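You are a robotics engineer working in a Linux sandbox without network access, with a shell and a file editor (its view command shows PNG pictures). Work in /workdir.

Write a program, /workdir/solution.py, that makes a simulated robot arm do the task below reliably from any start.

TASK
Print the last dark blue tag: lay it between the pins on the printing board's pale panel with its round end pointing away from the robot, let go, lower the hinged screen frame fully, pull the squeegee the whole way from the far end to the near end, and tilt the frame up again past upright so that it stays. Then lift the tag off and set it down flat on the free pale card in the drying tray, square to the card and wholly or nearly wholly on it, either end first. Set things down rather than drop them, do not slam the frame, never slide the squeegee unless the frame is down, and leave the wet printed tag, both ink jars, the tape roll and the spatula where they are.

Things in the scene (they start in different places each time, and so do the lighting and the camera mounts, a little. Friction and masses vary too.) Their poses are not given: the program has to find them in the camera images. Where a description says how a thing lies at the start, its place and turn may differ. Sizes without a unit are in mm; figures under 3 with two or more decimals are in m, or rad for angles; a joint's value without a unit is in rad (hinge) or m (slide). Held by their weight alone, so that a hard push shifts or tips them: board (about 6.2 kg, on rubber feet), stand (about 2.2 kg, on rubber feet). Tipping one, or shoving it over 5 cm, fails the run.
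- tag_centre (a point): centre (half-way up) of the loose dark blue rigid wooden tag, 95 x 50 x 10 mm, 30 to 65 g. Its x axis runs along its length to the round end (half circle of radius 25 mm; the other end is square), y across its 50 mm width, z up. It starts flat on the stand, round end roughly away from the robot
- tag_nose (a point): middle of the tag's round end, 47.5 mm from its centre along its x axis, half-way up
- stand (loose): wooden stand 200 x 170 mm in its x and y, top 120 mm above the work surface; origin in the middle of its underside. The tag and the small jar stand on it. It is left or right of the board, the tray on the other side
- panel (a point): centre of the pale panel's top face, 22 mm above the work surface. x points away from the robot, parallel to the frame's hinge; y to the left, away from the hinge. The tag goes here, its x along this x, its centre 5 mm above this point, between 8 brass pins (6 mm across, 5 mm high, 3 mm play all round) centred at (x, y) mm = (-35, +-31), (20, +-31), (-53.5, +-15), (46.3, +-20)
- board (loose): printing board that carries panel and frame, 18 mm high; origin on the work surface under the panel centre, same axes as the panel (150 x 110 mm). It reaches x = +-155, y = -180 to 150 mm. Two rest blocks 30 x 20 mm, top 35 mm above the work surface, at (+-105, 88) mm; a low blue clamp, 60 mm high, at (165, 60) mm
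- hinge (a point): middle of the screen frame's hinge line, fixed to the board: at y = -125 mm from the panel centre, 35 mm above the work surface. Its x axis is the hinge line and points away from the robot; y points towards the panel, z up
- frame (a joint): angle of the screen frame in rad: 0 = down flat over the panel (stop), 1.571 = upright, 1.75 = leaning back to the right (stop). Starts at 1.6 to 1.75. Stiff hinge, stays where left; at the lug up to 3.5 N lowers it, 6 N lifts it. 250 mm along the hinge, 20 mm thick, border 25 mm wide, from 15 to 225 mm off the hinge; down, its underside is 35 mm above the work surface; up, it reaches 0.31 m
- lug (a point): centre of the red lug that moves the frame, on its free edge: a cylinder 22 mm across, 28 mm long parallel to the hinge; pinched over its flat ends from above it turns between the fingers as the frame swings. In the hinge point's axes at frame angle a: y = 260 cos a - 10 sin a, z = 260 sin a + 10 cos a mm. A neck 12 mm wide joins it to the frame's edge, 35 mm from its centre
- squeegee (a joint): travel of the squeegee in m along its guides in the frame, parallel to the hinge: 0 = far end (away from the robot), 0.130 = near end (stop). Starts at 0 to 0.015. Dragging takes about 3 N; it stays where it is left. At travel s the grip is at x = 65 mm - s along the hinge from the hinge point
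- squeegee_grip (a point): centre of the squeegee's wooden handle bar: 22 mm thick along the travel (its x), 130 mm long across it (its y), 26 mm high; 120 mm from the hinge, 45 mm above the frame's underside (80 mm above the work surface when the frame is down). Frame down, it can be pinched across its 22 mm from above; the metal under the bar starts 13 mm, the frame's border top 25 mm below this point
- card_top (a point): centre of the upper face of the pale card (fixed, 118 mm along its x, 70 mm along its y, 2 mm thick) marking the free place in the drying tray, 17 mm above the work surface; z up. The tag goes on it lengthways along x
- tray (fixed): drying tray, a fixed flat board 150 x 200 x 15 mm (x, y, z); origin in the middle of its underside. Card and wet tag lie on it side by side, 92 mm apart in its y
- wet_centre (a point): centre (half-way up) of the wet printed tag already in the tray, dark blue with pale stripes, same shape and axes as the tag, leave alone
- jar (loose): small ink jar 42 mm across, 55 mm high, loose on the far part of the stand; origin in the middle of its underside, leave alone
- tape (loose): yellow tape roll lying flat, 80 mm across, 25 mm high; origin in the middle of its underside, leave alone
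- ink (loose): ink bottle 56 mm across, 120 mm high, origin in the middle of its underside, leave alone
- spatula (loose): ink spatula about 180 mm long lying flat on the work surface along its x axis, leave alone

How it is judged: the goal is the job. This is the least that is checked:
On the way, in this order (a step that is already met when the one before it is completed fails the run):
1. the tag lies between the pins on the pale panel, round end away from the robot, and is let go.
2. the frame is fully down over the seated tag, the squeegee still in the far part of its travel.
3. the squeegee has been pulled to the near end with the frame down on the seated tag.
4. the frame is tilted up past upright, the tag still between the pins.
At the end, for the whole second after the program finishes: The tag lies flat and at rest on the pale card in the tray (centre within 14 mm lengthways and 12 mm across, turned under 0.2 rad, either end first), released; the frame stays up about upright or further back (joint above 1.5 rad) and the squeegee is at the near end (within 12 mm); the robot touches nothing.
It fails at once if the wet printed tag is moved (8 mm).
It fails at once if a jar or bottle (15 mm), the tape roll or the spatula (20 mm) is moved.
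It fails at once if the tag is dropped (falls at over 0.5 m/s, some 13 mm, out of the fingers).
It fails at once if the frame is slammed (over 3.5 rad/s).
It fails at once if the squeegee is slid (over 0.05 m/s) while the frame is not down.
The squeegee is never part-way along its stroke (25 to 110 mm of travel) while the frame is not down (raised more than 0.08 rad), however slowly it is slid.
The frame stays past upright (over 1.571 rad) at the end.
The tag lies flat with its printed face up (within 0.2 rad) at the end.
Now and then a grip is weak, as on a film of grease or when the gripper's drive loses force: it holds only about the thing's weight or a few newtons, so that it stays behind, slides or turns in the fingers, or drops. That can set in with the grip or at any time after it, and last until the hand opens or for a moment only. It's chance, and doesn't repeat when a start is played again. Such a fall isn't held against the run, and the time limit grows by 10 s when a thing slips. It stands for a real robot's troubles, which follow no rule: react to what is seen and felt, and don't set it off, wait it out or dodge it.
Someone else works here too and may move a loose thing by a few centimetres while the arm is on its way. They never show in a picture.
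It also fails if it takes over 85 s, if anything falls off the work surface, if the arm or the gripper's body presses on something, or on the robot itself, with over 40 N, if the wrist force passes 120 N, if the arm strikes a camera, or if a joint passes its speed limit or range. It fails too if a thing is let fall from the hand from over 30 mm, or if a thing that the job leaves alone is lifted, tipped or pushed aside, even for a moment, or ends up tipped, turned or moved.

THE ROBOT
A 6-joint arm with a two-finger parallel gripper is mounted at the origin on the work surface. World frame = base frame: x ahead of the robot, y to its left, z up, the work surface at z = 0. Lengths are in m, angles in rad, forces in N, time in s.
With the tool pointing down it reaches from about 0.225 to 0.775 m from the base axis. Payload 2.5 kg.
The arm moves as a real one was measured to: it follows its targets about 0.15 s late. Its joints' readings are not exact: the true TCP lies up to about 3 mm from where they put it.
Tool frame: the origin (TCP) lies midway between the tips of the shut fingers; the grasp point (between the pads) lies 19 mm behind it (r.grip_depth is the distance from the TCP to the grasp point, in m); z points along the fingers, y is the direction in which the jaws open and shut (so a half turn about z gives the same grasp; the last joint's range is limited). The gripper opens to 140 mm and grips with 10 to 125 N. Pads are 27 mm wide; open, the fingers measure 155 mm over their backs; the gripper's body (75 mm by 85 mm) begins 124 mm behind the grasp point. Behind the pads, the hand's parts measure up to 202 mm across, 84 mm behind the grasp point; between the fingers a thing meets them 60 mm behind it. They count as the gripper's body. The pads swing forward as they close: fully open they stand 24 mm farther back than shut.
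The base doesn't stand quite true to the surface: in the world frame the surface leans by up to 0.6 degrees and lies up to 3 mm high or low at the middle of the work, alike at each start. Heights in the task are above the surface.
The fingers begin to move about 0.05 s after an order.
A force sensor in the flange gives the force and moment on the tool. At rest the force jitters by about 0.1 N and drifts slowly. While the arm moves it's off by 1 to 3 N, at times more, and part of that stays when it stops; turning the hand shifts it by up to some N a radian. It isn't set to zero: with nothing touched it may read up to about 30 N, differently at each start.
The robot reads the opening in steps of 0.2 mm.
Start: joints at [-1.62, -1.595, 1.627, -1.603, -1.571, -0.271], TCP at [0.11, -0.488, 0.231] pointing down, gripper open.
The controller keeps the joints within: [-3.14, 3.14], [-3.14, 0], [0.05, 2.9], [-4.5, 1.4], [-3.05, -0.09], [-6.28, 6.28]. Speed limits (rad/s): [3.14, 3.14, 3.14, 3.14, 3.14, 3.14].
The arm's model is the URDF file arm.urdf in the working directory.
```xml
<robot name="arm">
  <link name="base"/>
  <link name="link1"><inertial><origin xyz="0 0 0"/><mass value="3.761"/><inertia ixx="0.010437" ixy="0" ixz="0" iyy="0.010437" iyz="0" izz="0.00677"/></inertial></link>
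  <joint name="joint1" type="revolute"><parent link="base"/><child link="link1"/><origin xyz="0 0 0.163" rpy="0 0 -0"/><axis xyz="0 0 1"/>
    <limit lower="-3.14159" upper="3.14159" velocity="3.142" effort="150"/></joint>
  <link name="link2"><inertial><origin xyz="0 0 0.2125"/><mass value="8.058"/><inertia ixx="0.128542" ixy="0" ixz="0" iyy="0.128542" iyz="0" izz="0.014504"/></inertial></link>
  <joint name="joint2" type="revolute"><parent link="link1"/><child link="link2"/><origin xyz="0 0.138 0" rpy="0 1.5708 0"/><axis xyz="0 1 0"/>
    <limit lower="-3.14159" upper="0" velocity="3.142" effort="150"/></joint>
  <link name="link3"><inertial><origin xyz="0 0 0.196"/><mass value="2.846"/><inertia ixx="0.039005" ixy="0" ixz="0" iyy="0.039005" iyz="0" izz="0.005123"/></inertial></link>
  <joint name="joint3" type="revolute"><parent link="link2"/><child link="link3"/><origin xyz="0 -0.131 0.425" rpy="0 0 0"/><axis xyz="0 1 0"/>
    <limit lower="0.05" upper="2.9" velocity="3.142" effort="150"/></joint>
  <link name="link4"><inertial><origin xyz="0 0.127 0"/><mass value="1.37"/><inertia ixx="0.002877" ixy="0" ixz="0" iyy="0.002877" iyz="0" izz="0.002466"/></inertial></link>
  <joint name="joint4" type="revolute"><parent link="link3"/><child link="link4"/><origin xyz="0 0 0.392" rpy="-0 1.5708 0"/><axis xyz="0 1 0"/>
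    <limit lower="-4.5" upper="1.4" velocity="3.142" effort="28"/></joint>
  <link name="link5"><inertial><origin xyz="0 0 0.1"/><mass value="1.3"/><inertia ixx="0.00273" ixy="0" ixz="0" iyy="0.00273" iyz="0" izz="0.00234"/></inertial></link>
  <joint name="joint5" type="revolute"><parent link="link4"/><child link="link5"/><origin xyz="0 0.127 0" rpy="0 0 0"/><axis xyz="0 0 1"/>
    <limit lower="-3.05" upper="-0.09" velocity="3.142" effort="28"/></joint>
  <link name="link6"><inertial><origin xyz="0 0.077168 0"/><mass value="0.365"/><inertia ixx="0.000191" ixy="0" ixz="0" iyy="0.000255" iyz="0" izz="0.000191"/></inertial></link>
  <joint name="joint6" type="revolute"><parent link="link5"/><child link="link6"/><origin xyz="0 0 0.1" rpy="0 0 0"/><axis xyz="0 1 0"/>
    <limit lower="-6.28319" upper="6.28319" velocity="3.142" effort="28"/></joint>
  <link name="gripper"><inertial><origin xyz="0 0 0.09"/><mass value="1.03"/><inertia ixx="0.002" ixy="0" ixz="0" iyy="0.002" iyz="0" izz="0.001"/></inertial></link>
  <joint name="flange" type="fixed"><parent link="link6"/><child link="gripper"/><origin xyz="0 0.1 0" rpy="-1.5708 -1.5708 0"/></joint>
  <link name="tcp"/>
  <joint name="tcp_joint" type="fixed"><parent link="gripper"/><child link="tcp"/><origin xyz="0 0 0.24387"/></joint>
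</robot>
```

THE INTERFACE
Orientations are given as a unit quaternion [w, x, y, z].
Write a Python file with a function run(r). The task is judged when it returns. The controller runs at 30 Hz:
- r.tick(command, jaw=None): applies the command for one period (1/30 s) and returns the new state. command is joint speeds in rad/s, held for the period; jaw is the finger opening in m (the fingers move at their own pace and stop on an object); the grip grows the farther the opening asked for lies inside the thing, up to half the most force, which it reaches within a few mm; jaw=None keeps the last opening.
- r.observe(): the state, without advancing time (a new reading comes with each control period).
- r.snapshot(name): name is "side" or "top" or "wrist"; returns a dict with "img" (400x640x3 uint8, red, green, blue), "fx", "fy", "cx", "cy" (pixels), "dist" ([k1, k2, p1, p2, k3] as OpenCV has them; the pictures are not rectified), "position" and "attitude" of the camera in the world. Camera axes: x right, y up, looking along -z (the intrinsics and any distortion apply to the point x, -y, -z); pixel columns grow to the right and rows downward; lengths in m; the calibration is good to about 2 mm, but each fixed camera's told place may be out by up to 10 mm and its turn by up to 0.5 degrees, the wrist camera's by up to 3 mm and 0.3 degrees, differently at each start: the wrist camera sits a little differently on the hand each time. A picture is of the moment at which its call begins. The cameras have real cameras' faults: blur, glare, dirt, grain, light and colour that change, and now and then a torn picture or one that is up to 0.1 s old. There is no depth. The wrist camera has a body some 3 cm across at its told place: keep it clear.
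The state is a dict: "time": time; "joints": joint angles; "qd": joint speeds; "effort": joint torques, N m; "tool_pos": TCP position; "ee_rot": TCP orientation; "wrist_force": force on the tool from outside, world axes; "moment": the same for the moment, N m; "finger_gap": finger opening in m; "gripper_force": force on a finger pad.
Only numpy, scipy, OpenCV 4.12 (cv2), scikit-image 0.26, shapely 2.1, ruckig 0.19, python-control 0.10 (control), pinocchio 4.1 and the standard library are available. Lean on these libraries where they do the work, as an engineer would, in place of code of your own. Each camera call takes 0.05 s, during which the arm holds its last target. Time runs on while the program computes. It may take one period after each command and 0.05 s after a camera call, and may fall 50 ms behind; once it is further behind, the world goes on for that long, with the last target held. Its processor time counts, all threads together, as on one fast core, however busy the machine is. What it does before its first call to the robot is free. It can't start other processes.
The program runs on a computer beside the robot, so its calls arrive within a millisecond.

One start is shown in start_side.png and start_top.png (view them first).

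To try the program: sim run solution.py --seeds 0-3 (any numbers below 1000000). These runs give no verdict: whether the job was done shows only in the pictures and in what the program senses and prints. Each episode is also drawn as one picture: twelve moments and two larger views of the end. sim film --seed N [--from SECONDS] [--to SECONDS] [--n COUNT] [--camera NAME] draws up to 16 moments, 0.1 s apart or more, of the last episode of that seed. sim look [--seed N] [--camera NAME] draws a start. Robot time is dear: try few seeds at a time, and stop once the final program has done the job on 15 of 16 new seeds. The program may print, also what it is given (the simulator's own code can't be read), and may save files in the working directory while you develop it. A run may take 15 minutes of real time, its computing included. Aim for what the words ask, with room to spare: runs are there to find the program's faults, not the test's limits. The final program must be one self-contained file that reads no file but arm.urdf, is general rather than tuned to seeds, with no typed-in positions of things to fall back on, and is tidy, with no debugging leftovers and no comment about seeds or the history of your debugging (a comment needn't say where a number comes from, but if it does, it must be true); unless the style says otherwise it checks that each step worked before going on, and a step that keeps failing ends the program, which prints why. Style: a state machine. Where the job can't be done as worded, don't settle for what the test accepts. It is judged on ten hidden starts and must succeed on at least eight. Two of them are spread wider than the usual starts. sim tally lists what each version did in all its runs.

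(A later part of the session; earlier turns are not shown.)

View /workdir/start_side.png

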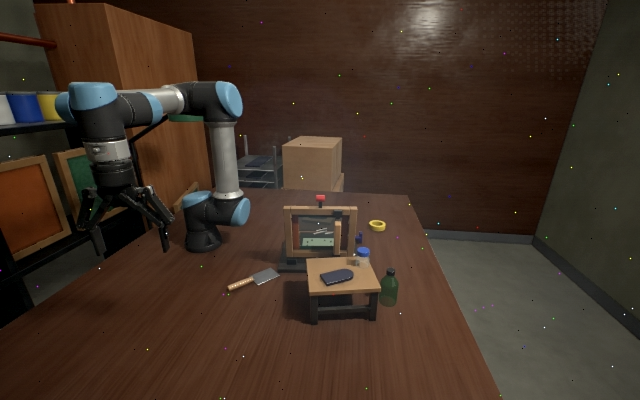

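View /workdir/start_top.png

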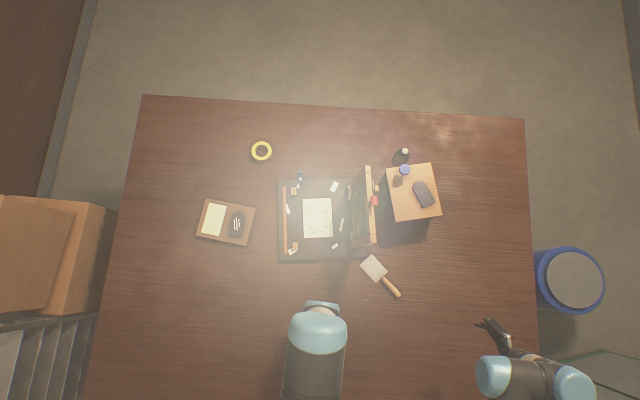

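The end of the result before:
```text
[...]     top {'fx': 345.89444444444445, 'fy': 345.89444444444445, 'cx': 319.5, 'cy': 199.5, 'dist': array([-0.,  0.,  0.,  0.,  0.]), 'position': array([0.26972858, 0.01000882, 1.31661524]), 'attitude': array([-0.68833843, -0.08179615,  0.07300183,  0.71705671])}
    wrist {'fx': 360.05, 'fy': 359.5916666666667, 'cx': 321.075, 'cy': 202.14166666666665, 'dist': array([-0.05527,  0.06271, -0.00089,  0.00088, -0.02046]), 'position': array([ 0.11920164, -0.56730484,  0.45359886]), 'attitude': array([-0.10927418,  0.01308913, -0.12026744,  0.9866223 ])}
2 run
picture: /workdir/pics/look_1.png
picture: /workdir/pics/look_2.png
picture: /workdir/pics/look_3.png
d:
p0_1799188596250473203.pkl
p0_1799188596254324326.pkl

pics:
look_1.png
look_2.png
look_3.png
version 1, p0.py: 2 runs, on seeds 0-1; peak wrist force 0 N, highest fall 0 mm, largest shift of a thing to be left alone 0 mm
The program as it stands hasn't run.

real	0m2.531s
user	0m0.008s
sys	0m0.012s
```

```bash
cd /workdir; for s in 3 4 5 6 7 8 9 10 11 12 13 14; do sim look --seed $s --camera top; done; python3 -c "
import cv2,numpy as np
ims=[cv2.imread(f'pics/look_{i}.png') for i in range(1,16)]
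print([i.shape for i in ims])
"
```

View /workdir/pics/look_2.png

View /workdir/pics/look_3.png

```text
picture: /workdir/pics/look_4.png
picture: /workdir/pics/look_5.png
picture: /workdir/pics/look_6.png
picture: /workdir/pics/look_7.png
picture: /workdir/pics/look_8.png
picture: /workdir/pics/look_9.png
picture: /workdir/pics/look_10.png
picture: /workdir/pics/look_11.png
picture: /workdir/pics/look_12.png
picture: /workdir/pics/look_13.png
picture: /workdir/pics/look_14.png
picture: /workdir/pics/look_15.png
[(400, 640, 3), (400, 640, 3), (400, 640, 3), (400, 640, 3), (400, 640, 3), (400, 640, 3), (400, 640, 3), (400, 640, 3), (400, 640, 3), (400, 640, 3), (400, 640, 3), (400, 640, 3), (400, 640, 3), (400, 640, 3), (400, 640, 3)]
```

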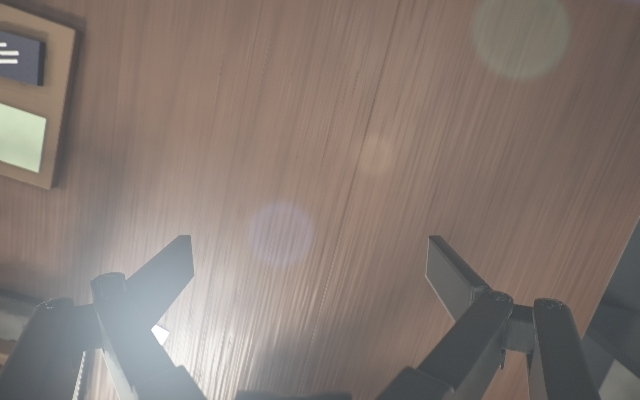

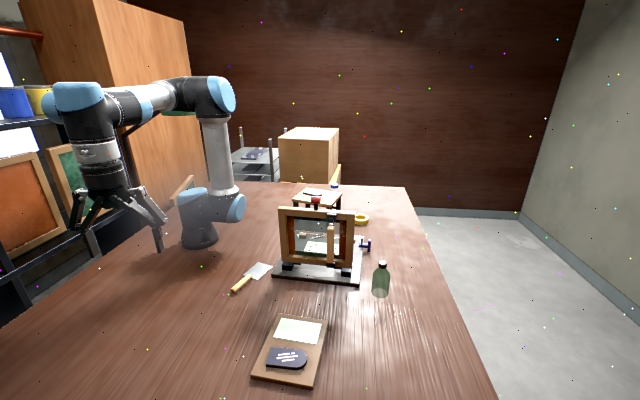

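```bash
cd /workdir; python3 -c "
import cv2,numpy as np
ims=[cv2.resize(cv2.imread(f'pics/look_{i}.png')[100:340,140:500],None,fx=1.8,fy=1.8,interpolation=cv2.INTER_CUBIC) for i in range(4,16)]
cv2.imwrite('pics/m.png',np.vstack([np.hstack(ims[i:i+3]) for i in range(0,12,3)]))
"
```

View /workdir/pics/m.png

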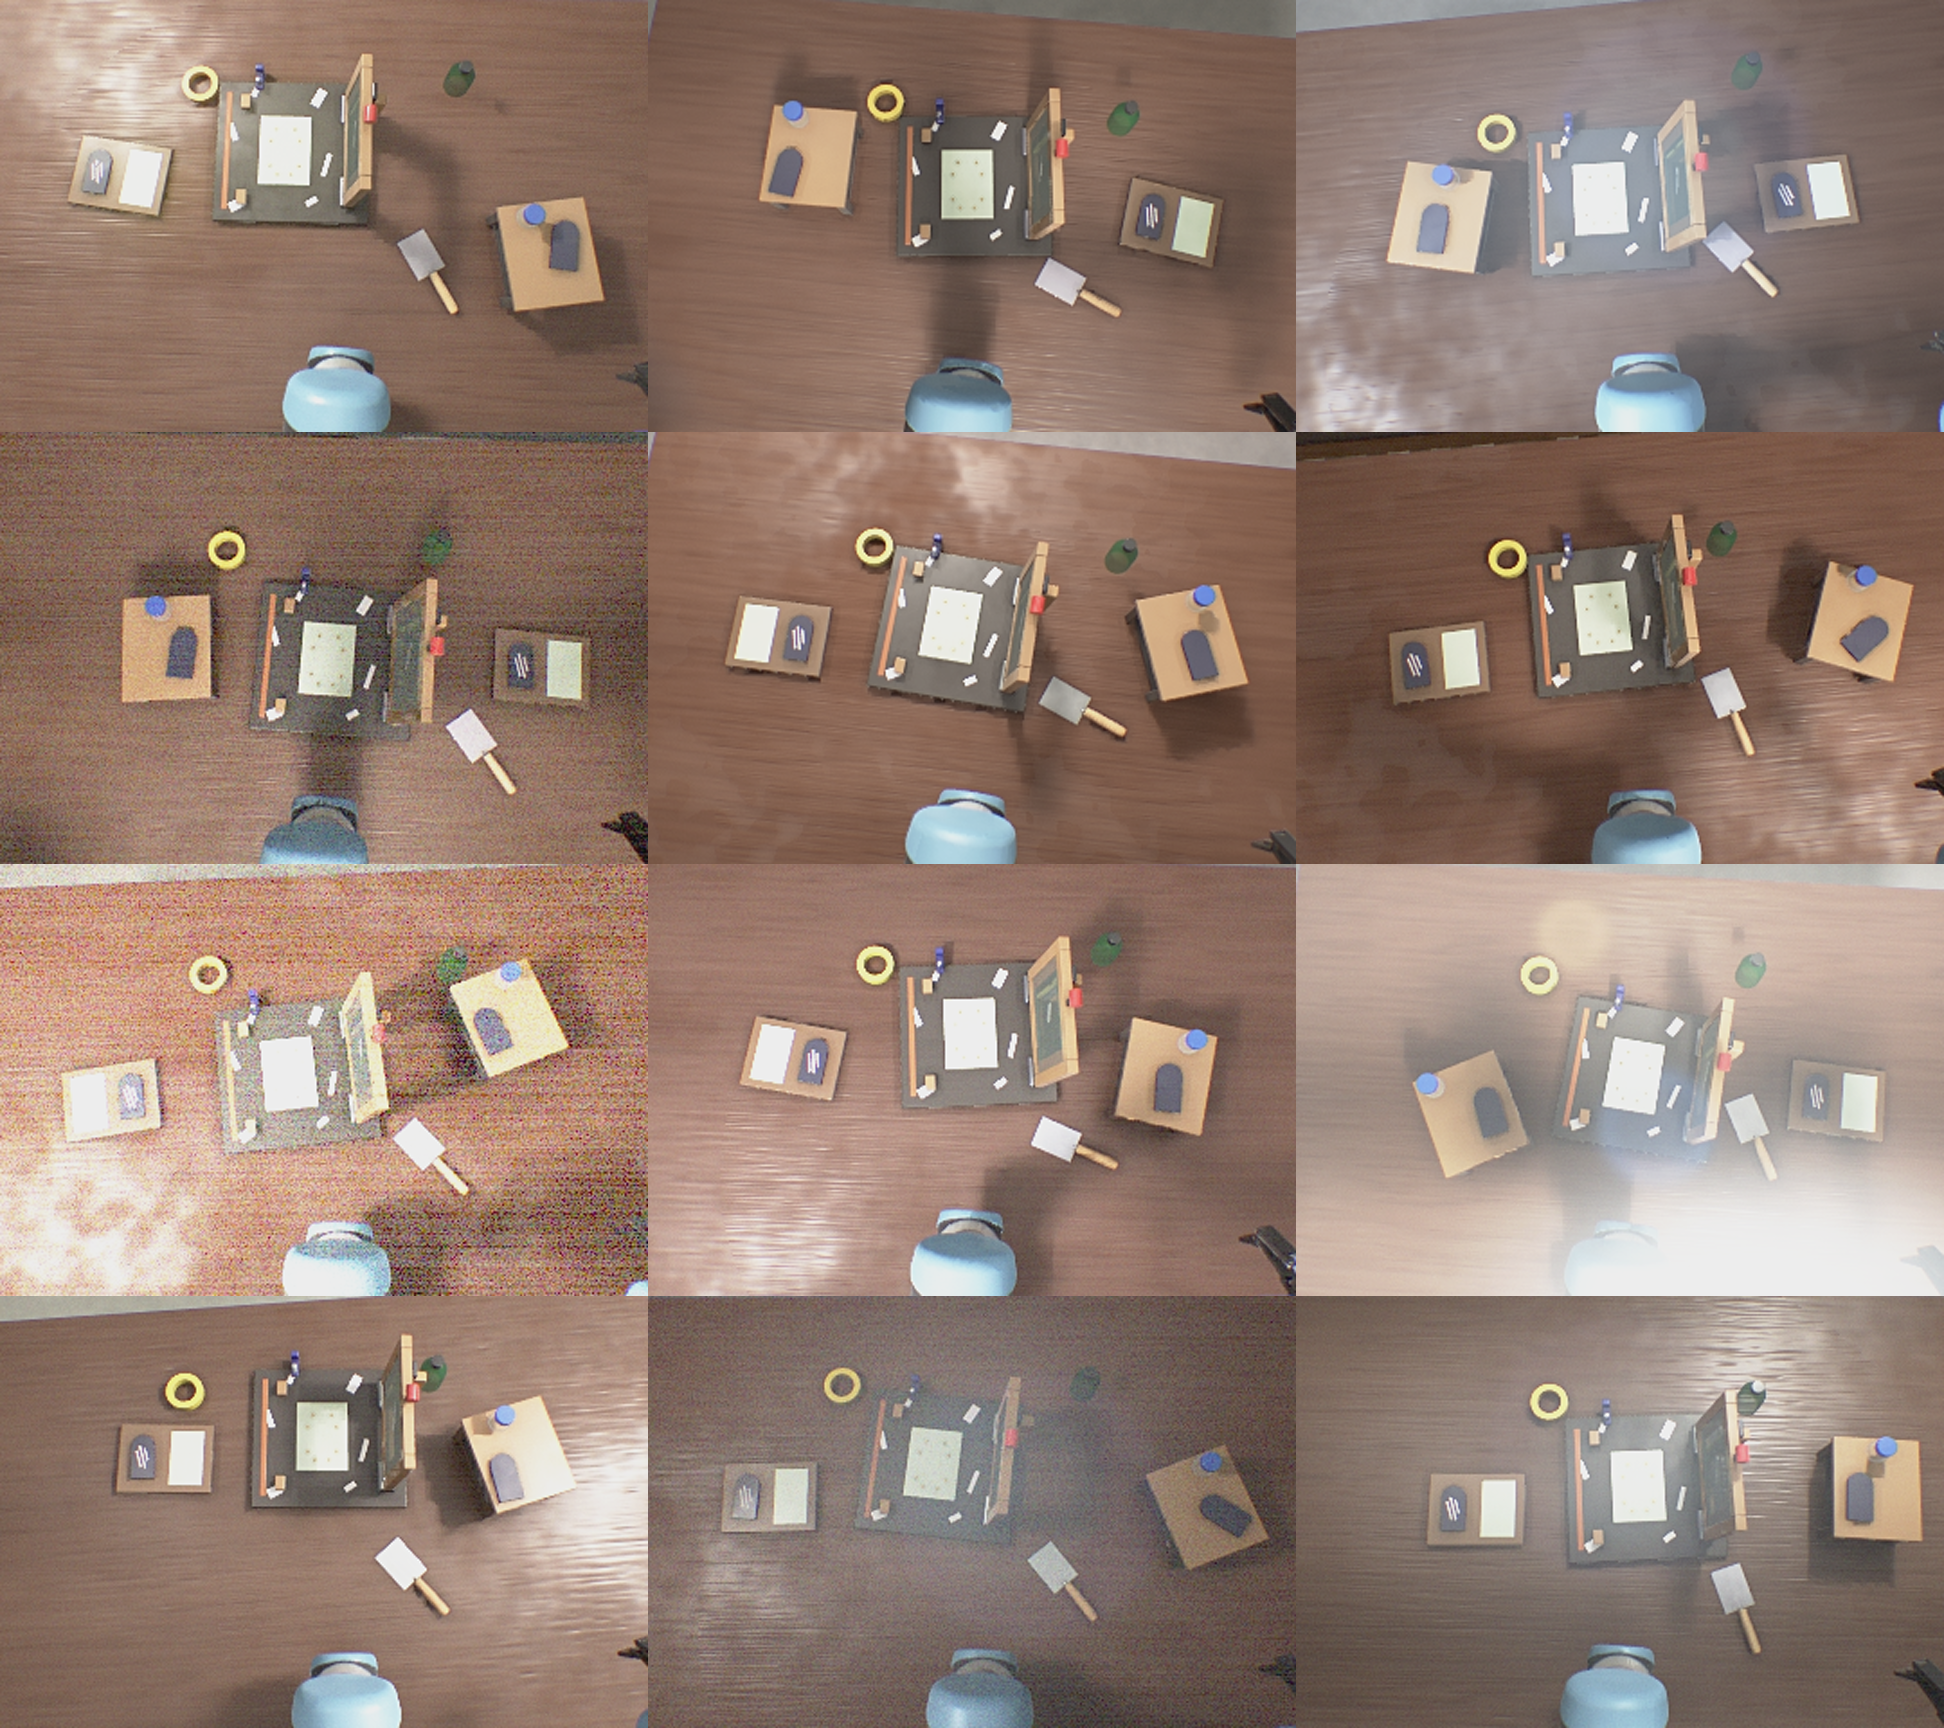

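```bash
cd /workdir; mkdir -p tops; time (for s in $(seq 100 171); do f=$(sim look --seed $s --camera top | sed 's/picture: //'); mv $f tops/$s.png; done); ls tops | wc -l; python3 -c "
import pickle,glob,numpy as np
from scipy.spatial.transform import Rotation as R
d=pickle.load(open(glob.glob('d/p0*')[0],'rb'));s=d['s'];w=d['wrist']
Rt=R.from_quat(s['ee_rot'],scalar_first=True);print(Rt.inv().apply(w['position']-s['tool_pos']),(Rt.inv()*R.from_quat(w['attitude'],scalar_first=True)).as_matrix())
"
```

```text
72
[ 0.07962247  0.00852063 -0.22239976] [[-1.23538632e-03  9.70727716e-01  2.40179464e-01]
 [ 9.99999131e-01  1.08857063e-03  7.43941916e-04]
 [ 4.60712727e-04  2.40180174e-01 -9.70728217e-01]]

real	1m35.523s
user	0m1.440s
sys	0m0.308s
```

```bash
cd /workdir; cat > core.py <<'E'
import cv2
import numpy as np
import pinocchio as pin
from scipy.optimize import least_squares
from scipy.spatial.transform import Rotation
from scipy.ndimage import gaussian_filter1d
from shapely import Point, box, affinity

cv2.setNumThreads(1)
DT = 1 / 30

TAG = box(-0.0475, -0.025, 0.0225, 0.025).union(Point(0.0225, 0).buffer(0.025)).convex_hull
PANEL = box(-0.075, -0.055, 0.075, 0.055)
CARD = box(-0.059, -0.035, 0.059, 0.035)
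TAG_H, STAND_Z, PANEL_Z, CARD_Z = 0.010, 0.120, 0.022, 0.017


def wrap(a):
    return (a + np.pi) % (2 * np.pi) - np.pi


def rot_z(a):
    c, s = np.cos(a), np.sin(a)
    return np.array([[c, -s, 0], [s, c, 0], [0, 0, 1]])


def offset(pose, x=0.0, y=0.0, z=0.0, yaw=0.0):
    return np.append(pose[:3] + rot_z(pose[3]) @ (x, y, z), pose[3] + yaw)


def relative(pose, origin):
    return np.append(rot_z(-origin[3]) @ (pose[:3] - origin[:3]), wrap(pose[3] - origin[3]))


class View:
    def __init__(self, shots):
        shot = shots[-1]
        a, b, c = (s["img"] for s in shots)
        self.img = np.maximum(np.minimum(a, b), np.minimum(np.maximum(a, b), c)).astype(np.float32)
        self.K = np.array([[shot["fx"], 0, shot["cx"]], [0, shot["fy"], shot["cy"]], [0, 0, 1]])
        self.dist = np.asarray(shot["dist"], float)
        self.position = np.asarray(shot["position"], float)
        self.R = Rotation.from_quat(np.roll(shot["attitude"], -1)).as_matrix() * (1, -1, -1)

    def project(self, points):
        local = (np.reshape(points, (-1, 3)) - self.position) @ self.R
        pixels = cv2.projectPoints(local, np.zeros(3), np.zeros(3), self.K, self.dist)[0]
        return pixels.reshape(np.shape(points)[:-1] + (2,))

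    def plan(self, corner, size, step):
        """Picture of the level plane through corner; columns run along x, rows along y."""
        to_camera = self.R.T @ np.column_stack([(step, 0, 0), (0, step, 0), corner - self.position])
        shape = tuple(int(s / step) for s in size)
        u, v = cv2.initUndistortRectifyMap(self.K, self.dist, np.linalg.inv(to_camera), np.eye(3), shape, cv2.CV_32FC1)
        return cv2.remap(self.img, u, v, cv2.INTER_LINEAR, borderMode=cv2.BORDER_REPLICATE)


def paint(layers, yaw, step):
    half = int(np.hypot(*np.abs(layers[0][0].exterior.coords).max(0)) / step) + 1
    value = np.zeros((2 * half + 1,) * 2, np.float32)
    mask = value.copy()
    for shape, shade in layers:
        corners = np.int32(16 * (np.array(shape.exterior.coords) @ rot_z(yaw)[:2, :2].T / step + half))
        cv2.fillPoly(value, [corners], shade, shift=4)
        cv2.fillPoly(mask, [corners], 1, shift=4)
    value = (value - value.sum() / mask.sum()) * mask
    return value / np.sqrt((value ** 2).sum() * mask.sum()), mask / mask.sum(), half


def search(view, layers, colour, centre, reach, yaws, step):
    half = paint(layers, 0, step)[2]
    span = np.asarray(reach) + (half + 1) * step
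    corner = centre[:3] - (*span, 0)
    grey = cv2.GaussianBlur(view.plan(corner, 2 * span, step) @ np.float32(colour), (0, 0), 0.8)
    grey -= grey.mean()
    best = (-1, None)
    for yaw in yaws:
        pattern, mask, _ = paint(layers, yaw, step)
        mean = cv2.matchTemplate(grey, mask, cv2.TM_CCORR)
        variance = cv2.matchTemplate(grey * grey, mask, cv2.TM_CCORR) - mean ** 2
        scores = cv2.matchTemplate(grey, pattern, cv2.TM_CCORR) / np.sqrt(np.maximum(variance, 0) + 16)
        _, score, _, (i, j) = cv2.minMaxLoc(scores)
        if score > best[0]:
            best = score, np.append(corner + np.array([i + half, j + half, 0]) * step, yaw)
    return best

GREY, RED = (0.25, 0.5, 0.25), (1, 0.2, -0.4)
PANEL_LOOK = [(PANEL.buffer(0.035, join_style="mitre"), 0), (PANEL, 1)]
TAG_LOOK = [(TAG.buffer(0.010), 1), (TAG, 0)]
def tray_look(side):
    return [(box(-0.072, side*0.046-0.097, 0.072, side*0.046+0.097), 0.3), (CARD, 1), (affinity.translate(TAG, 0, side*0.092), 0.15)]

def survey(v):
    sp, panel = search(v, PANEL_LOOK, GREY, np.array([0.5, 0, PANEL_Z]), (0.25, 0.3), np.arange(-0.5, 0.51, 0.1), 0.005)
    res=[]
    for side in (1, -1):
        c = offset(panel, y=0) + (0, side*0.40, 0, 0)
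        sc, card = max((search(v, tray_look(k), GREY, np.array([0.5, c[1], CARD_Z]), (0.27, 0.22), np.arange(-0.6, 0.61, 0.12), 0.006) for k in (1,-1)), key=lambda t:t[0])
        st, tag = search(v, TAG_LOOK, RED, np.array([0.5, panel[1]-side*0.40, STAND_Z+TAG_H]), (0.27, 0.2), np.arange(-1.2, 1.21, 0.15), 0.004)
        res.append((sc+st, sc, st, card, tag))
    res.sort(key=lambda t:-t[0])
    return panel, res[0][3], res[0][4], (sp, res[0][1], res[0][2], res[1][1], res[1][2])


class Arm:
    def __init__(self, r):
        self.r = r
        self.model = pin.buildModelFromUrdf("arm.urdf")
        self.data = self.model.createData()
        self.tcp = self.model.getFrameId("tcp")
        self.state = r.observe()
        self.q = np.array(self.state["joints"])
        self.target = self.pose()

    def pose(self):
        x_axis = Rotation.from_quat(np.roll(self.state["ee_rot"], -1)).apply((1, 0, 0))
        return np.append(self.state["tool_pos"], np.arctan2(x_axis[1], x_axis[0]))

    def solve(self, pose):
        goal = pin.SE3(rot_z(pose[3]) * (1, -1, -1), pose[:3])
        q = self.q.copy()
        for _ in range(10):
            J = pin.computeFrameJacobian(self.model, self.data, q, self.tcp)
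            pin.framesForwardKinematics(self.model, self.data, q)
            error = pin.log6(self.data.oMf[self.tcp].actInv(goal)).vector
            if np.abs(error).max() < 1e-6:
                return q
            q += np.linalg.solve(J, error)
        raise RuntimeError("ik")

    def step(self, pose=None, jaw=None):
        q = self.q
        if pose is not None:
            q, self.target = self.solve(pose), pose
        self.state = self.r.tick((q - self.q) / DT, jaw)
        self.q = q

    def wait(self, t, jaw=None):
        for _ in range(round(t / DT)): self.step(jaw=jaw)

    def move(self, goal, v=0.5):
        a = self.target.copy(); d = goal - a
        T = max(1.875*np.linalg.norm(d[:3]) / v, 1.875*abs(d[3]) / 2, np.sqrt(5.8*np.linalg.norm(d[:3])/2), 0.2)
        n = int(T / DT) + 1
        for i in range(1, n + 1):
            u = i / n
            self.step(a + d * u**3*(10-15*u+6*u*u))
E
cat > t_top.py <<'E'
from core import *
import glob,time
ims=[]
for f in sorted(glob.glob('tops/*.png'))+[f'pics/look_{i}.png' for i in range(4,16)]:
    im=cv2.imread(f)
    s=dict(img=im[...,::-1],fx=345.9,fy=345.9,cx=319.5,cy=199.5,dist=np.zeros(5),position=np.array([.28,0,1.3]),attitude=np.array([-.703,-.076,.076,.703]))
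    v=View([s]*3);t=time.process_time();p,c,g,sc=survey(v)
    print(f,np.round(sc,2),p.round(2),c.round(2),g.round(2),round(time.process_time()-t,2))
    for sh,po in((PANEL,p),(CARD,c),(TAG,g)):
        P=np.array([offset(po,*q)[:3] for q in sh.exterior.coords]);cv2.polylines(im,[np.int32(v.project(P).round())],True,(0,255,0))
    ims.append(im[140:290,160:490])
cv2.imwrite('pics/m.png',np.vstack([np.hstack(ims[i:i+6]) for i in range(0,84,6)]))
E
python3 t_top.py
```

View /workdir/pics/m.png

```text
tops/100.png [0.91 0.92 0.9  0.8  0.67] [ 0.53  0.06  0.02 -0.  ] [ 0.49 -0.41  0.02 -0.12] [ 0.49  0.43  0.13 -0.45] 0.09
tops/101.png [0.93 0.93 0.9  0.81 0.73] [ 0.6   0.04  0.02 -0.1 ] [ 0.58  0.35  0.02 -0.24] [ 0.39 -0.48  0.13 -0.75] 0.08
tops/102.png [0.88 0.81 0.88 0.78 0.53] [ 0.54 -0.07  0.02  0.1 ] [ 0.51 -0.31  0.02  0.  ] [ 0.53  0.36  0.13 -1.05] 0.08
tops/103.png [0.92 0.92 0.91 0.83 0.67] [ 0.57  0.07  0.02 -0.1 ] [ 0.51 -0.33  0.02  0.  ] [ 0.51  0.43  0.13 -0.3 ] 0.08
tops/104.png [0.91 0.93 0.9  0.86 0.71] [ 0.53  0.02  0.02 -0.1 ] [ 0.46 -0.46  0.02  0.12] [ 0.5   0.28  0.13 -0.  ] 0.09
tops/105.png [0.84 0.89 0.9  0.81 0.72] [ 0.59  0.04  0.02 -0.  ] [0.58 0.43 0.02 0.  ] [ 0.41 -0.49  0.13 -0.3 ] 0.09
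tops/106.png [0.9  0.92 0.89 0.83 0.62] [ 0.57 -0.07  0.02 -0.1 ] [ 0.52 -0.44  0.02  0.  ] [ 0.59  0.26  0.13 -0.15] 0.08
tops/107.png [0.88 0.91 0.89 0.8  0.72] [ 0.54  0.02  0.02 -0.1 ] [ 0.5   0.32  0.02 -0.12] [ 0.42 -0.4   0.13 -0.45] 0.08
tops/108.png [0.85 0.92 0.89 0.76 0.64] [ 0.6   0.05  0.02 -0.1 ] [ 0.54 -0.34  0.02 -0.24] [ 0.4   0.41  0.13 -0.  ] 0.08
tops/109.png [0.91 0.93 0.92 0.81 0.61] [0.46 0.13 0.02 0.1 ] [0.4  0.44 0.02 0.24] [ 0.57 -0.31  0.13  0.3 ] 0.08
tops/110.png [0.9  0.93 0.75 0.81 0.64] [ 0.57  0.02  0.02 -0.  ] [0.51 0.34 0.02 0.  ] [ 0.57 -0.37  0.13  0.9 ] 0.08
tops/111.png [0.88 0.9  0.89 0.8  0.71] [ 0.44 -0.01  0.02 -0.  ] [ 0.42 -0.39  0.02  0.24] [ 0.38  0.34  0.13 -0.75] 0.08
tops/112.png [0.91 0.93 0.91 0.81 0.7 ] [ 0.6   0.03  0.02 -0.  ] [ 0.52 -0.46  0.02 -0.12] [ 0.55  0.39  0.13 -0.  ] 0.08
tops/113.png [0.88 0.93 0.9  0.8  0.73] [ 0.5   0.09  0.02 -0.1 ] [0.5  0.47 0.02 0.  ] [ 0.51 -0.39  0.13 -0.6 ] 0.08
tops/114.png [0.93 0.92 0.88 0.81 0.5 ] [ 0.58 -0.03  0.02 -0.  ] [ 0.53  0.3   0.02 -0.12] [ 0.47 -0.49  0.13  0.15] 0.08
tops/115.png [0.9  0.9  0.85 0.79 0.6 ] [ 0.51  0.09  0.02 -0.  ] [ 0.46 -0.3   0.02 -0.12] [0.45 0.4  0.13 0.15] 0.08
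tops/116.png [0.92 0.93 0.9  0.75 0.65] [ 0.52 -0.05  0.02 -0.  ] [ 0.48 -0.44  0.02  0.  ] [ 0.47  0.32  0.13 -0.15] 0.08
tops/117.png [0.89 0.92 0.88 0.78 0.63] [ 0.58 -0.01  0.02 -0.  ] [0.54 0.28 0.02 0.24] [ 0.46 -0.52  0.13 -0.  ] 0.08
tops/118.png [0.91 0.91 0.89 0.74 0.64] [ 0.52 -0.03  0.02 -0.1 ] [ 0.44 -0.42  0.02 -0.12] [0.48 0.25 0.13 0.9 ] 0.07
tops/119.png [0.91 0.92 0.86 0.76 0.74] [ 0.58 -0.07  0.02 -0.1 ] [0.54 0.23 0.02 0.  ] [ 0.39 -0.44  0.13 -0.15] 0.07
tops/120.png [0.89 0.89 0.89 0.8  0.63] [ 0.52 -0.05  0.02  0.1 ] [ 0.52 -0.45  0.02  0.12] [0.44 0.31 0.13 0.45] 0.08
tops/121.png [0.9  0.92 0.9  0.79 0.72] [ 0.44  0.11  0.02 -0.1 ] [ 0.4  -0.29  0.02  0.12] [ 0.53  0.34  0.13 -0.15] 0.07
tops/122.png [0.89 0.93 0.84 0.75 0.6 ] [ 0.53 -0.05  0.02 -0.  ] [ 0.49 -0.42  0.02  0.12] [ 0.57  0.27  0.13 -0.6 ] 0.08
tops/123.png [0.88 0.91 0.88 0.83 0.6 ] [ 0.5  -0.04  0.02 -0.  ] [ 0.47 -0.43  0.02 -0.12] [ 0.58  0.26  0.13 -0.3 ] 0.08
tops/124.png [0.89 0.85 0.91 0.82 0.72] [ 0.53  0.06  0.02 -0.1 ] [ 0.45 -0.33  0.02 -0.12] [0.61 0.3  0.13 0.45] 0.08
tops/125.png [0.9  0.92 0.9  0.82 0.58] [ 0.56  0.09  0.02 -0.  ] [0.52 0.38 0.02 0.24] [ 0.45 -0.45  0.13  0.9 ] 0.08
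tops/126.png [0.85 0.93 0.9  0.77 0.73] [ 0.57  0.04  0.02 -0.1 ] [0.55 0.43 0.02 0.  ] [ 0.5  -0.37  0.13  0.15] 0.08
tops/127.png [0.88 0.92 0.86 0.78 0.57] [ 0.52  0.05  0.02 -0.1 ] [ 0.54 -0.43  0.02  0.12] [ 0.51  0.42  0.13 -0.45] 0.08
tops/128.png [0.91 0.92 0.87 0.76 0.63] [0.58 0.08 0.02 0.1 ] [0.52 0.39 0.02 0.12] [ 0.4  -0.35  0.13  0.15] 0.08
tops/129.png [0.91 0.91 0.87 0.77 0.57] [ 0.55  0.06  0.02 -0.1 ] [0.54 0.45 0.02 0.12] [ 0.46 -0.38  0.13 -0.45] 0.08
tops/130.png [0.88 0.9  0.84 0.84 0.72] [ 0.6  -0.01  0.02 -0.  ] [ 0.54  0.3   0.02 -0.12] [ 0.54 -0.36  0.13 -0.15] 0.08
tops/131.png [0.92 0.93 0.88 0.83 0.68] [ 0.62  0.01  0.02 -0.1 ] [ 0.52 -0.46  0.02 -0.24] [0.6  0.29 0.13 0.75] 0.08
tops/132.png [0.88 0.79 0.92 0.77 0.49] [ 0.56 -0.01  0.02 -0.1 ] [0.33 0.5  0.02 0.  ] [ 0.4  -0.42  0.13  1.05] 0.09
tops/133.png [0.9  0.92 0.87 0.79 0.64] [ 0.52  0.05  0.02 -0.1 ] [ 0.42 -0.41  0.02 -0.12] [ 0.45  0.32  0.13 -0.3 ] 0.08
tops/134.png [0.88 0.83 0.88 0.79 0.66] [ 0.5  -0.06  0.02  0.1 ] [ 0.51 -0.56  0.02  0.12] [ 0.53  0.39  0.13 -0.3 ] 0.08
tops/135.png [0.9  0.88 0.88 0.79 0.75] [0.48 0.09 0.02 0.1 ] [0.46 0.41 0.02 0.12] [ 0.42 -0.49  0.13 -0.  ] 0.08
tops/136.png [0.93 0.93 0.9  0.83 0.73] [0.62 0.03 0.02 0.1 ] [0.56 0.42 0.02 0.  ] [ 0.57 -0.33  0.13  0.3 ] 0.09
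tops/137.png [0.89 0.92 0.87 0.77 0.65] [0.59 0.04 0.02 0.1 ] [ 0.57 -0.44  0.02  0.  ] [ 0.48  0.36  0.13 -0.  ] 0.08
tops/138.png [0.9  0.81 0.88 0.79 0.68] [ 0.6   0.05  0.02 -0.1 ] [0.55 0.45 0.02 0.24] [ 0.46 -0.36  0.13 -0.  ] 0.09
tops/139.png [0.91 0.92 0.88 0.85 0.67] [ 0.6   0.13  0.02 -0.1 ] [ 0.55 -0.36  0.02  0.12] [ 0.53  0.42  0.13 -0.6 ] 0.09
tops/140.png [0.92 0.91 0.89 0.82 0.72] [0.44 0.05 0.02 0.1 ] [ 0.46 -0.34  0.02  0.24] [0.47 0.4  0.13 0.3 ] 0.08
tops/141.png [0.92 0.88 0.92 0.82 0.68] [ 0.44 -0.01  0.02 -0.1 ] [ 0.36 -0.41  0.02 -0.12] [ 0.58  0.3   0.13 -1.05] 0.09
tops/142.png [0.92 0.92 0.88 0.82 0.63] [ 0.58 -0.03  0.02 -0.1 ] [ 0.54 -0.43  0.02  0.12] [0.39 0.33 0.13 0.15] 0.08
tops/143.png [0.92 0.87 0.9  0.82 0.72] [ 0.51  0.08  0.02 -0.1 ] [ 0.48 -0.41  0.02  0.  ] [0.4  0.42 0.13 0.9 ] 0.08
tops/144.png [0.88 0.92 0.89 0.81 0.6 ] [0.58 0.03 0.02 0.2 ] [0.49 0.34 0.02 0.12] [ 0.53 -0.32  0.13 -0.  ] 0.08
tops/145.png [0.9  0.91 0.91 0.78 0.52] [ 0.58  0.03  0.02 -0.1 ] [0.55 0.33 0.02 0.12] [ 0.53 -0.32  0.13 -0.3 ] 0.08
tops/146.png [0.89 0.91 0.9  0.76 0.72] [0.53 0.06 0.02 0.1 ] [0.43 0.37 0.02 0.  ] [ 0.53 -0.47  0.13  0.15] 0.09
tops/147.png [0.87 0.93 0.87 0.72 0.65] [ 0.54 -0.06  0.02 -0.  ] [ 0.48  0.34  0.02 -0.24] [ 0.41 -0.42  0.13 -1.05] 0.08
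tops/148.png [0.91 0.93 0.88 0.82 0.59] [ 0.5   0.03  0.02 -0.1 ] [0.48 0.41 0.02 0.12] [ 0.46 -0.45  0.13 -0.45] 0.08
tops/149.png [0.86 0.9  0.9  0.81 0.6 ] [ 0.46 -0.01  0.02 -0.1 ] [ 0.42 -0.49  0.02 -0.12] [0.5  0.28 0.13 0.45] 0.08
tops/150.png [0.92 0.92 0.91 0.85 0.73] [0.56 0.06 0.02 0.1 ] [ 0.52 -0.43  0.02  0.  ] [ 0.45  0.38  0.13 -0.  ] 0.08
tops/151.png [0.89 0.91 0.84 0.82 0.58] [ 0.6   0.05  0.02 -0.  ] [ 0.54 -0.42  0.02 -0.12] [ 0.58  0.34  0.13 -0.45] 0.08
tops/152.png [0.88 0.92 0.9  0.83 0.6 ] [ 0.52 -0.1   0.02  0.1 ] [ 0.48 -0.49  0.02 -0.12] [ 0.59  0.25  0.13 -0.15] 0.09
tops/153.png [0.89 0.9  0.9  0.73 0.59] [0.54 0.13 0.02 0.1 ] [0.46 0.45 0.02 0.  ] [ 0.49 -0.45  0.13 -0.45] 0.08
tops/154.png [0.89 0.92 0.9  0.82 0.7 ] [ 0.57  0.01  0.02 -0.  ] [ 0.55 -0.36  0.02  0.  ] [0.48 0.42 0.13 0.3 ] 0.08
tops/155.png [0.92 0.92 0.9  0.8  0.63] [ 0.47  0.15  0.02 -0.  ] [0.4  0.55 0.02 0.  ] [ 0.45 -0.25  0.13  0.3 ] 0.08
tops/156.png [0.83 0.92 0.88 0.82 0.56] [ 0.48  0.07  0.02 -0.1 ] [0.39 0.47 0.02 0.12] [ 0.59 -0.31  0.13  0.45] 0.08
tops/157.png [0.9  0.91 0.91 0.82 0.67] [0.46 0.12 0.02 0.1 ] [0.38 0.51 0.02 0.  ] [ 0.49 -0.28  0.13 -0.3 ] 0.09
tops/158.png [0.91 0.91 0.9  0.81 0.64] [ 0.56 -0.07  0.02 -0.  ] [ 0.5   0.25  0.02 -0.24] [ 0.44 -0.42  0.13 -0.  ] 0.08
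tops/159.png [0.89 0.92 0.88 0.83 0.65] [ 0.49  0.06  0.02 -0.1 ] [ 0.38 -0.42  0.02 -0.12] [ 0.51  0.37  0.13 -0.  ] 0.08
tops/160.png [0.88 0.92 0.78 0.84 0.64] [ 0.52 -0.06  0.02 -0.1 ] [ 0.44 -0.44  0.02  0.  ] [ 0.46  0.31  0.13 -0.15] 0.08
tops/161.png [0.89 0.92 0.85 0.78 0.62] [ 0.45  0.1   0.02 -0.1 ] [0.44 0.48 0.02 0.12] [ 0.49 -0.47  0.13  0.3 ] 0.07
tops/162.png [0.91 0.89 0.9  0.79 0.67] [ 0.47  0.06  0.02 -0.1 ] [ 0.38 -0.32  0.02  0.12] [ 0.47  0.31  0.13 -0.  ] 0.07
tops/163.png [0.9  0.9  0.91 0.79 0.63] [ 0.56  0.    0.02 -0.  ] [0.5  0.39 0.02 0.  ] [ 0.45 -0.52  0.13  0.3 ] 0.08
tops/164.png [0.92 0.93 0.9  0.78 0.57] [ 0.55 -0.07  0.02 -0.  ] [ 0.5  -0.55  0.02  0.12] [ 0.61  0.33  0.13 -1.2 ] 0.08
tops/165.png [0.91 0.93 0.86 0.83 0.58] [ 0.54 -0.05  0.02 -0.  ] [ 0.45 -0.52  0.02 -0.12] [ 0.56  0.43  0.13 -0.3 ] 0.08
tops/166.png [0.9  0.92 0.86 0.83 0.62] [ 0.48  0.08  0.02 -0.1 ] [0.45 0.48 0.02 0.  ] [ 0.38 -0.38  0.13 -0.15] 0.08
tops/167.png [0.87 0.82 0.9  0.84 0.7 ] [ 0.48 -0.01  0.02 -0.1 ] [ 0.42 -0.38  0.02  0.  ] [ 0.53  0.35  0.13 -0.45] 0.07
tops/168.png [0.87 0.88 0.88 0.78 0.81] [ 0.44  0.09  0.02 -0.1 ] [ 0.45  0.49  0.02 -0.24] [ 0.38 -0.33  0.13  0.75] 0.07
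tops/169.png [0.87 0.92 0.9  0.83 0.7 ] [ 0.54 -0.02  0.02 -0.  ] [ 0.45 -0.51  0.02 -0.24] [0.48 0.46 0.13 0.3 ] 0.07
tops/170.png [0.85 0.86 0.89 0.79 0.62] [ 0.53  0.02  0.02 -0.  ] [ 0.48 -0.46  0.02 -0.12] [ 0.39  0.36  0.13 -0.6 ] 0.07
tops/171.png [0.89 0.92 0.87 0.8  0.56] [ 0.53 -0.02  0.02  0.1 ] [ 0.54 -0.52  0.02  0.  ] [ 0.46  0.26  0.13 -0.15] 0.07
pics/look_4.png [0.9  0.84 0.85 0.83 0.63] [ 0.62  0.09  0.02 -0.  ] [ 0.57  0.39  0.02 -0.24] [ 0.41 -0.45  0.13 -0.  ] 0.07
pics/look_5.png [0.87 0.93 0.89 0.8  0.71] [ 0.55  0.01  0.02 -0.  ] [ 0.46 -0.46  0.02 -0.24] [ 0.55  0.36  0.13 -0.15] 0.08
pics/look_6.png [0.9  0.92 0.89 0.82 0.71] [ 0.52  0.04  0.02 -0.  ] [ 0.54 -0.44  0.02  0.12] [ 0.44  0.35  0.13 -0.  ] 0.08
pics/look_7.png [0.91 0.92 0.89 0.83 0.67] [ 0.46 -0.    0.02 -0.1 ] [ 0.44 -0.5   0.02 -0.12] [ 0.46  0.27  0.13 -0.  ] 0.08
pics/look_8.png [0.89 0.92 0.89 0.79 0.68] [ 0.53  0.05  0.02 -0.1 ] [ 0.52  0.45  0.02 -0.12] [ 0.45 -0.43  0.13  0.3 ] 0.09
pics/look_9.png [0.91 0.92 0.91 0.81 0.61] [0.54 0.04 0.02 0.1 ] [0.46 0.33 0.02 0.12] [ 0.49 -0.47  0.13 -0.9 ] 0.08
pics/look_10.png [0.88 0.83 0.87 0.79 0.73] [0.5  0.08 0.02 0.1 ] [0.43 0.49 0.02 0.  ] [ 0.56 -0.32  0.13  0.3 ] 0.08
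pics/look_11.png [0.9  0.9  0.87 0.81 0.76] [ 0.58  0.01  0.02 -0.  ] [ 0.54  0.42  0.02 -0.12] [ 0.45 -0.37  0.13 -0.15] 0.08
pics/look_12.png [0.88 0.9  0.88 0.79 0.7 ] [ 0.49 -0.03  0.02 -0.1 ] [ 0.43 -0.49  0.02 -0.12] [0.41 0.24 0.13 0.3 ] 0.08
pics/look_13.png [0.9  0.9  0.79 0.74 0.65] [ 0.64  0.01  0.02 -0.  ] [0.6  0.29 0.02 0.  ] [ 0.53 -0.35  0.13  0.3 ] 0.08
pics/look_14.png [0.91 0.91 0.89 0.8  0.49] [ 0.58  0.08  0.02 -0.1 ] [0.51 0.38 0.02 0.  ] [ 0.46 -0.48  0.13  1.05] 0.08
pics/look_15.png [0.9  0.92 0.87 0.83 0.62] [ 0.54 -0.04  0.02 -0.  ] [0.49 0.25 0.02 0.  ] [ 0.49 -0.46  0.13 -0.15] 0.09
```

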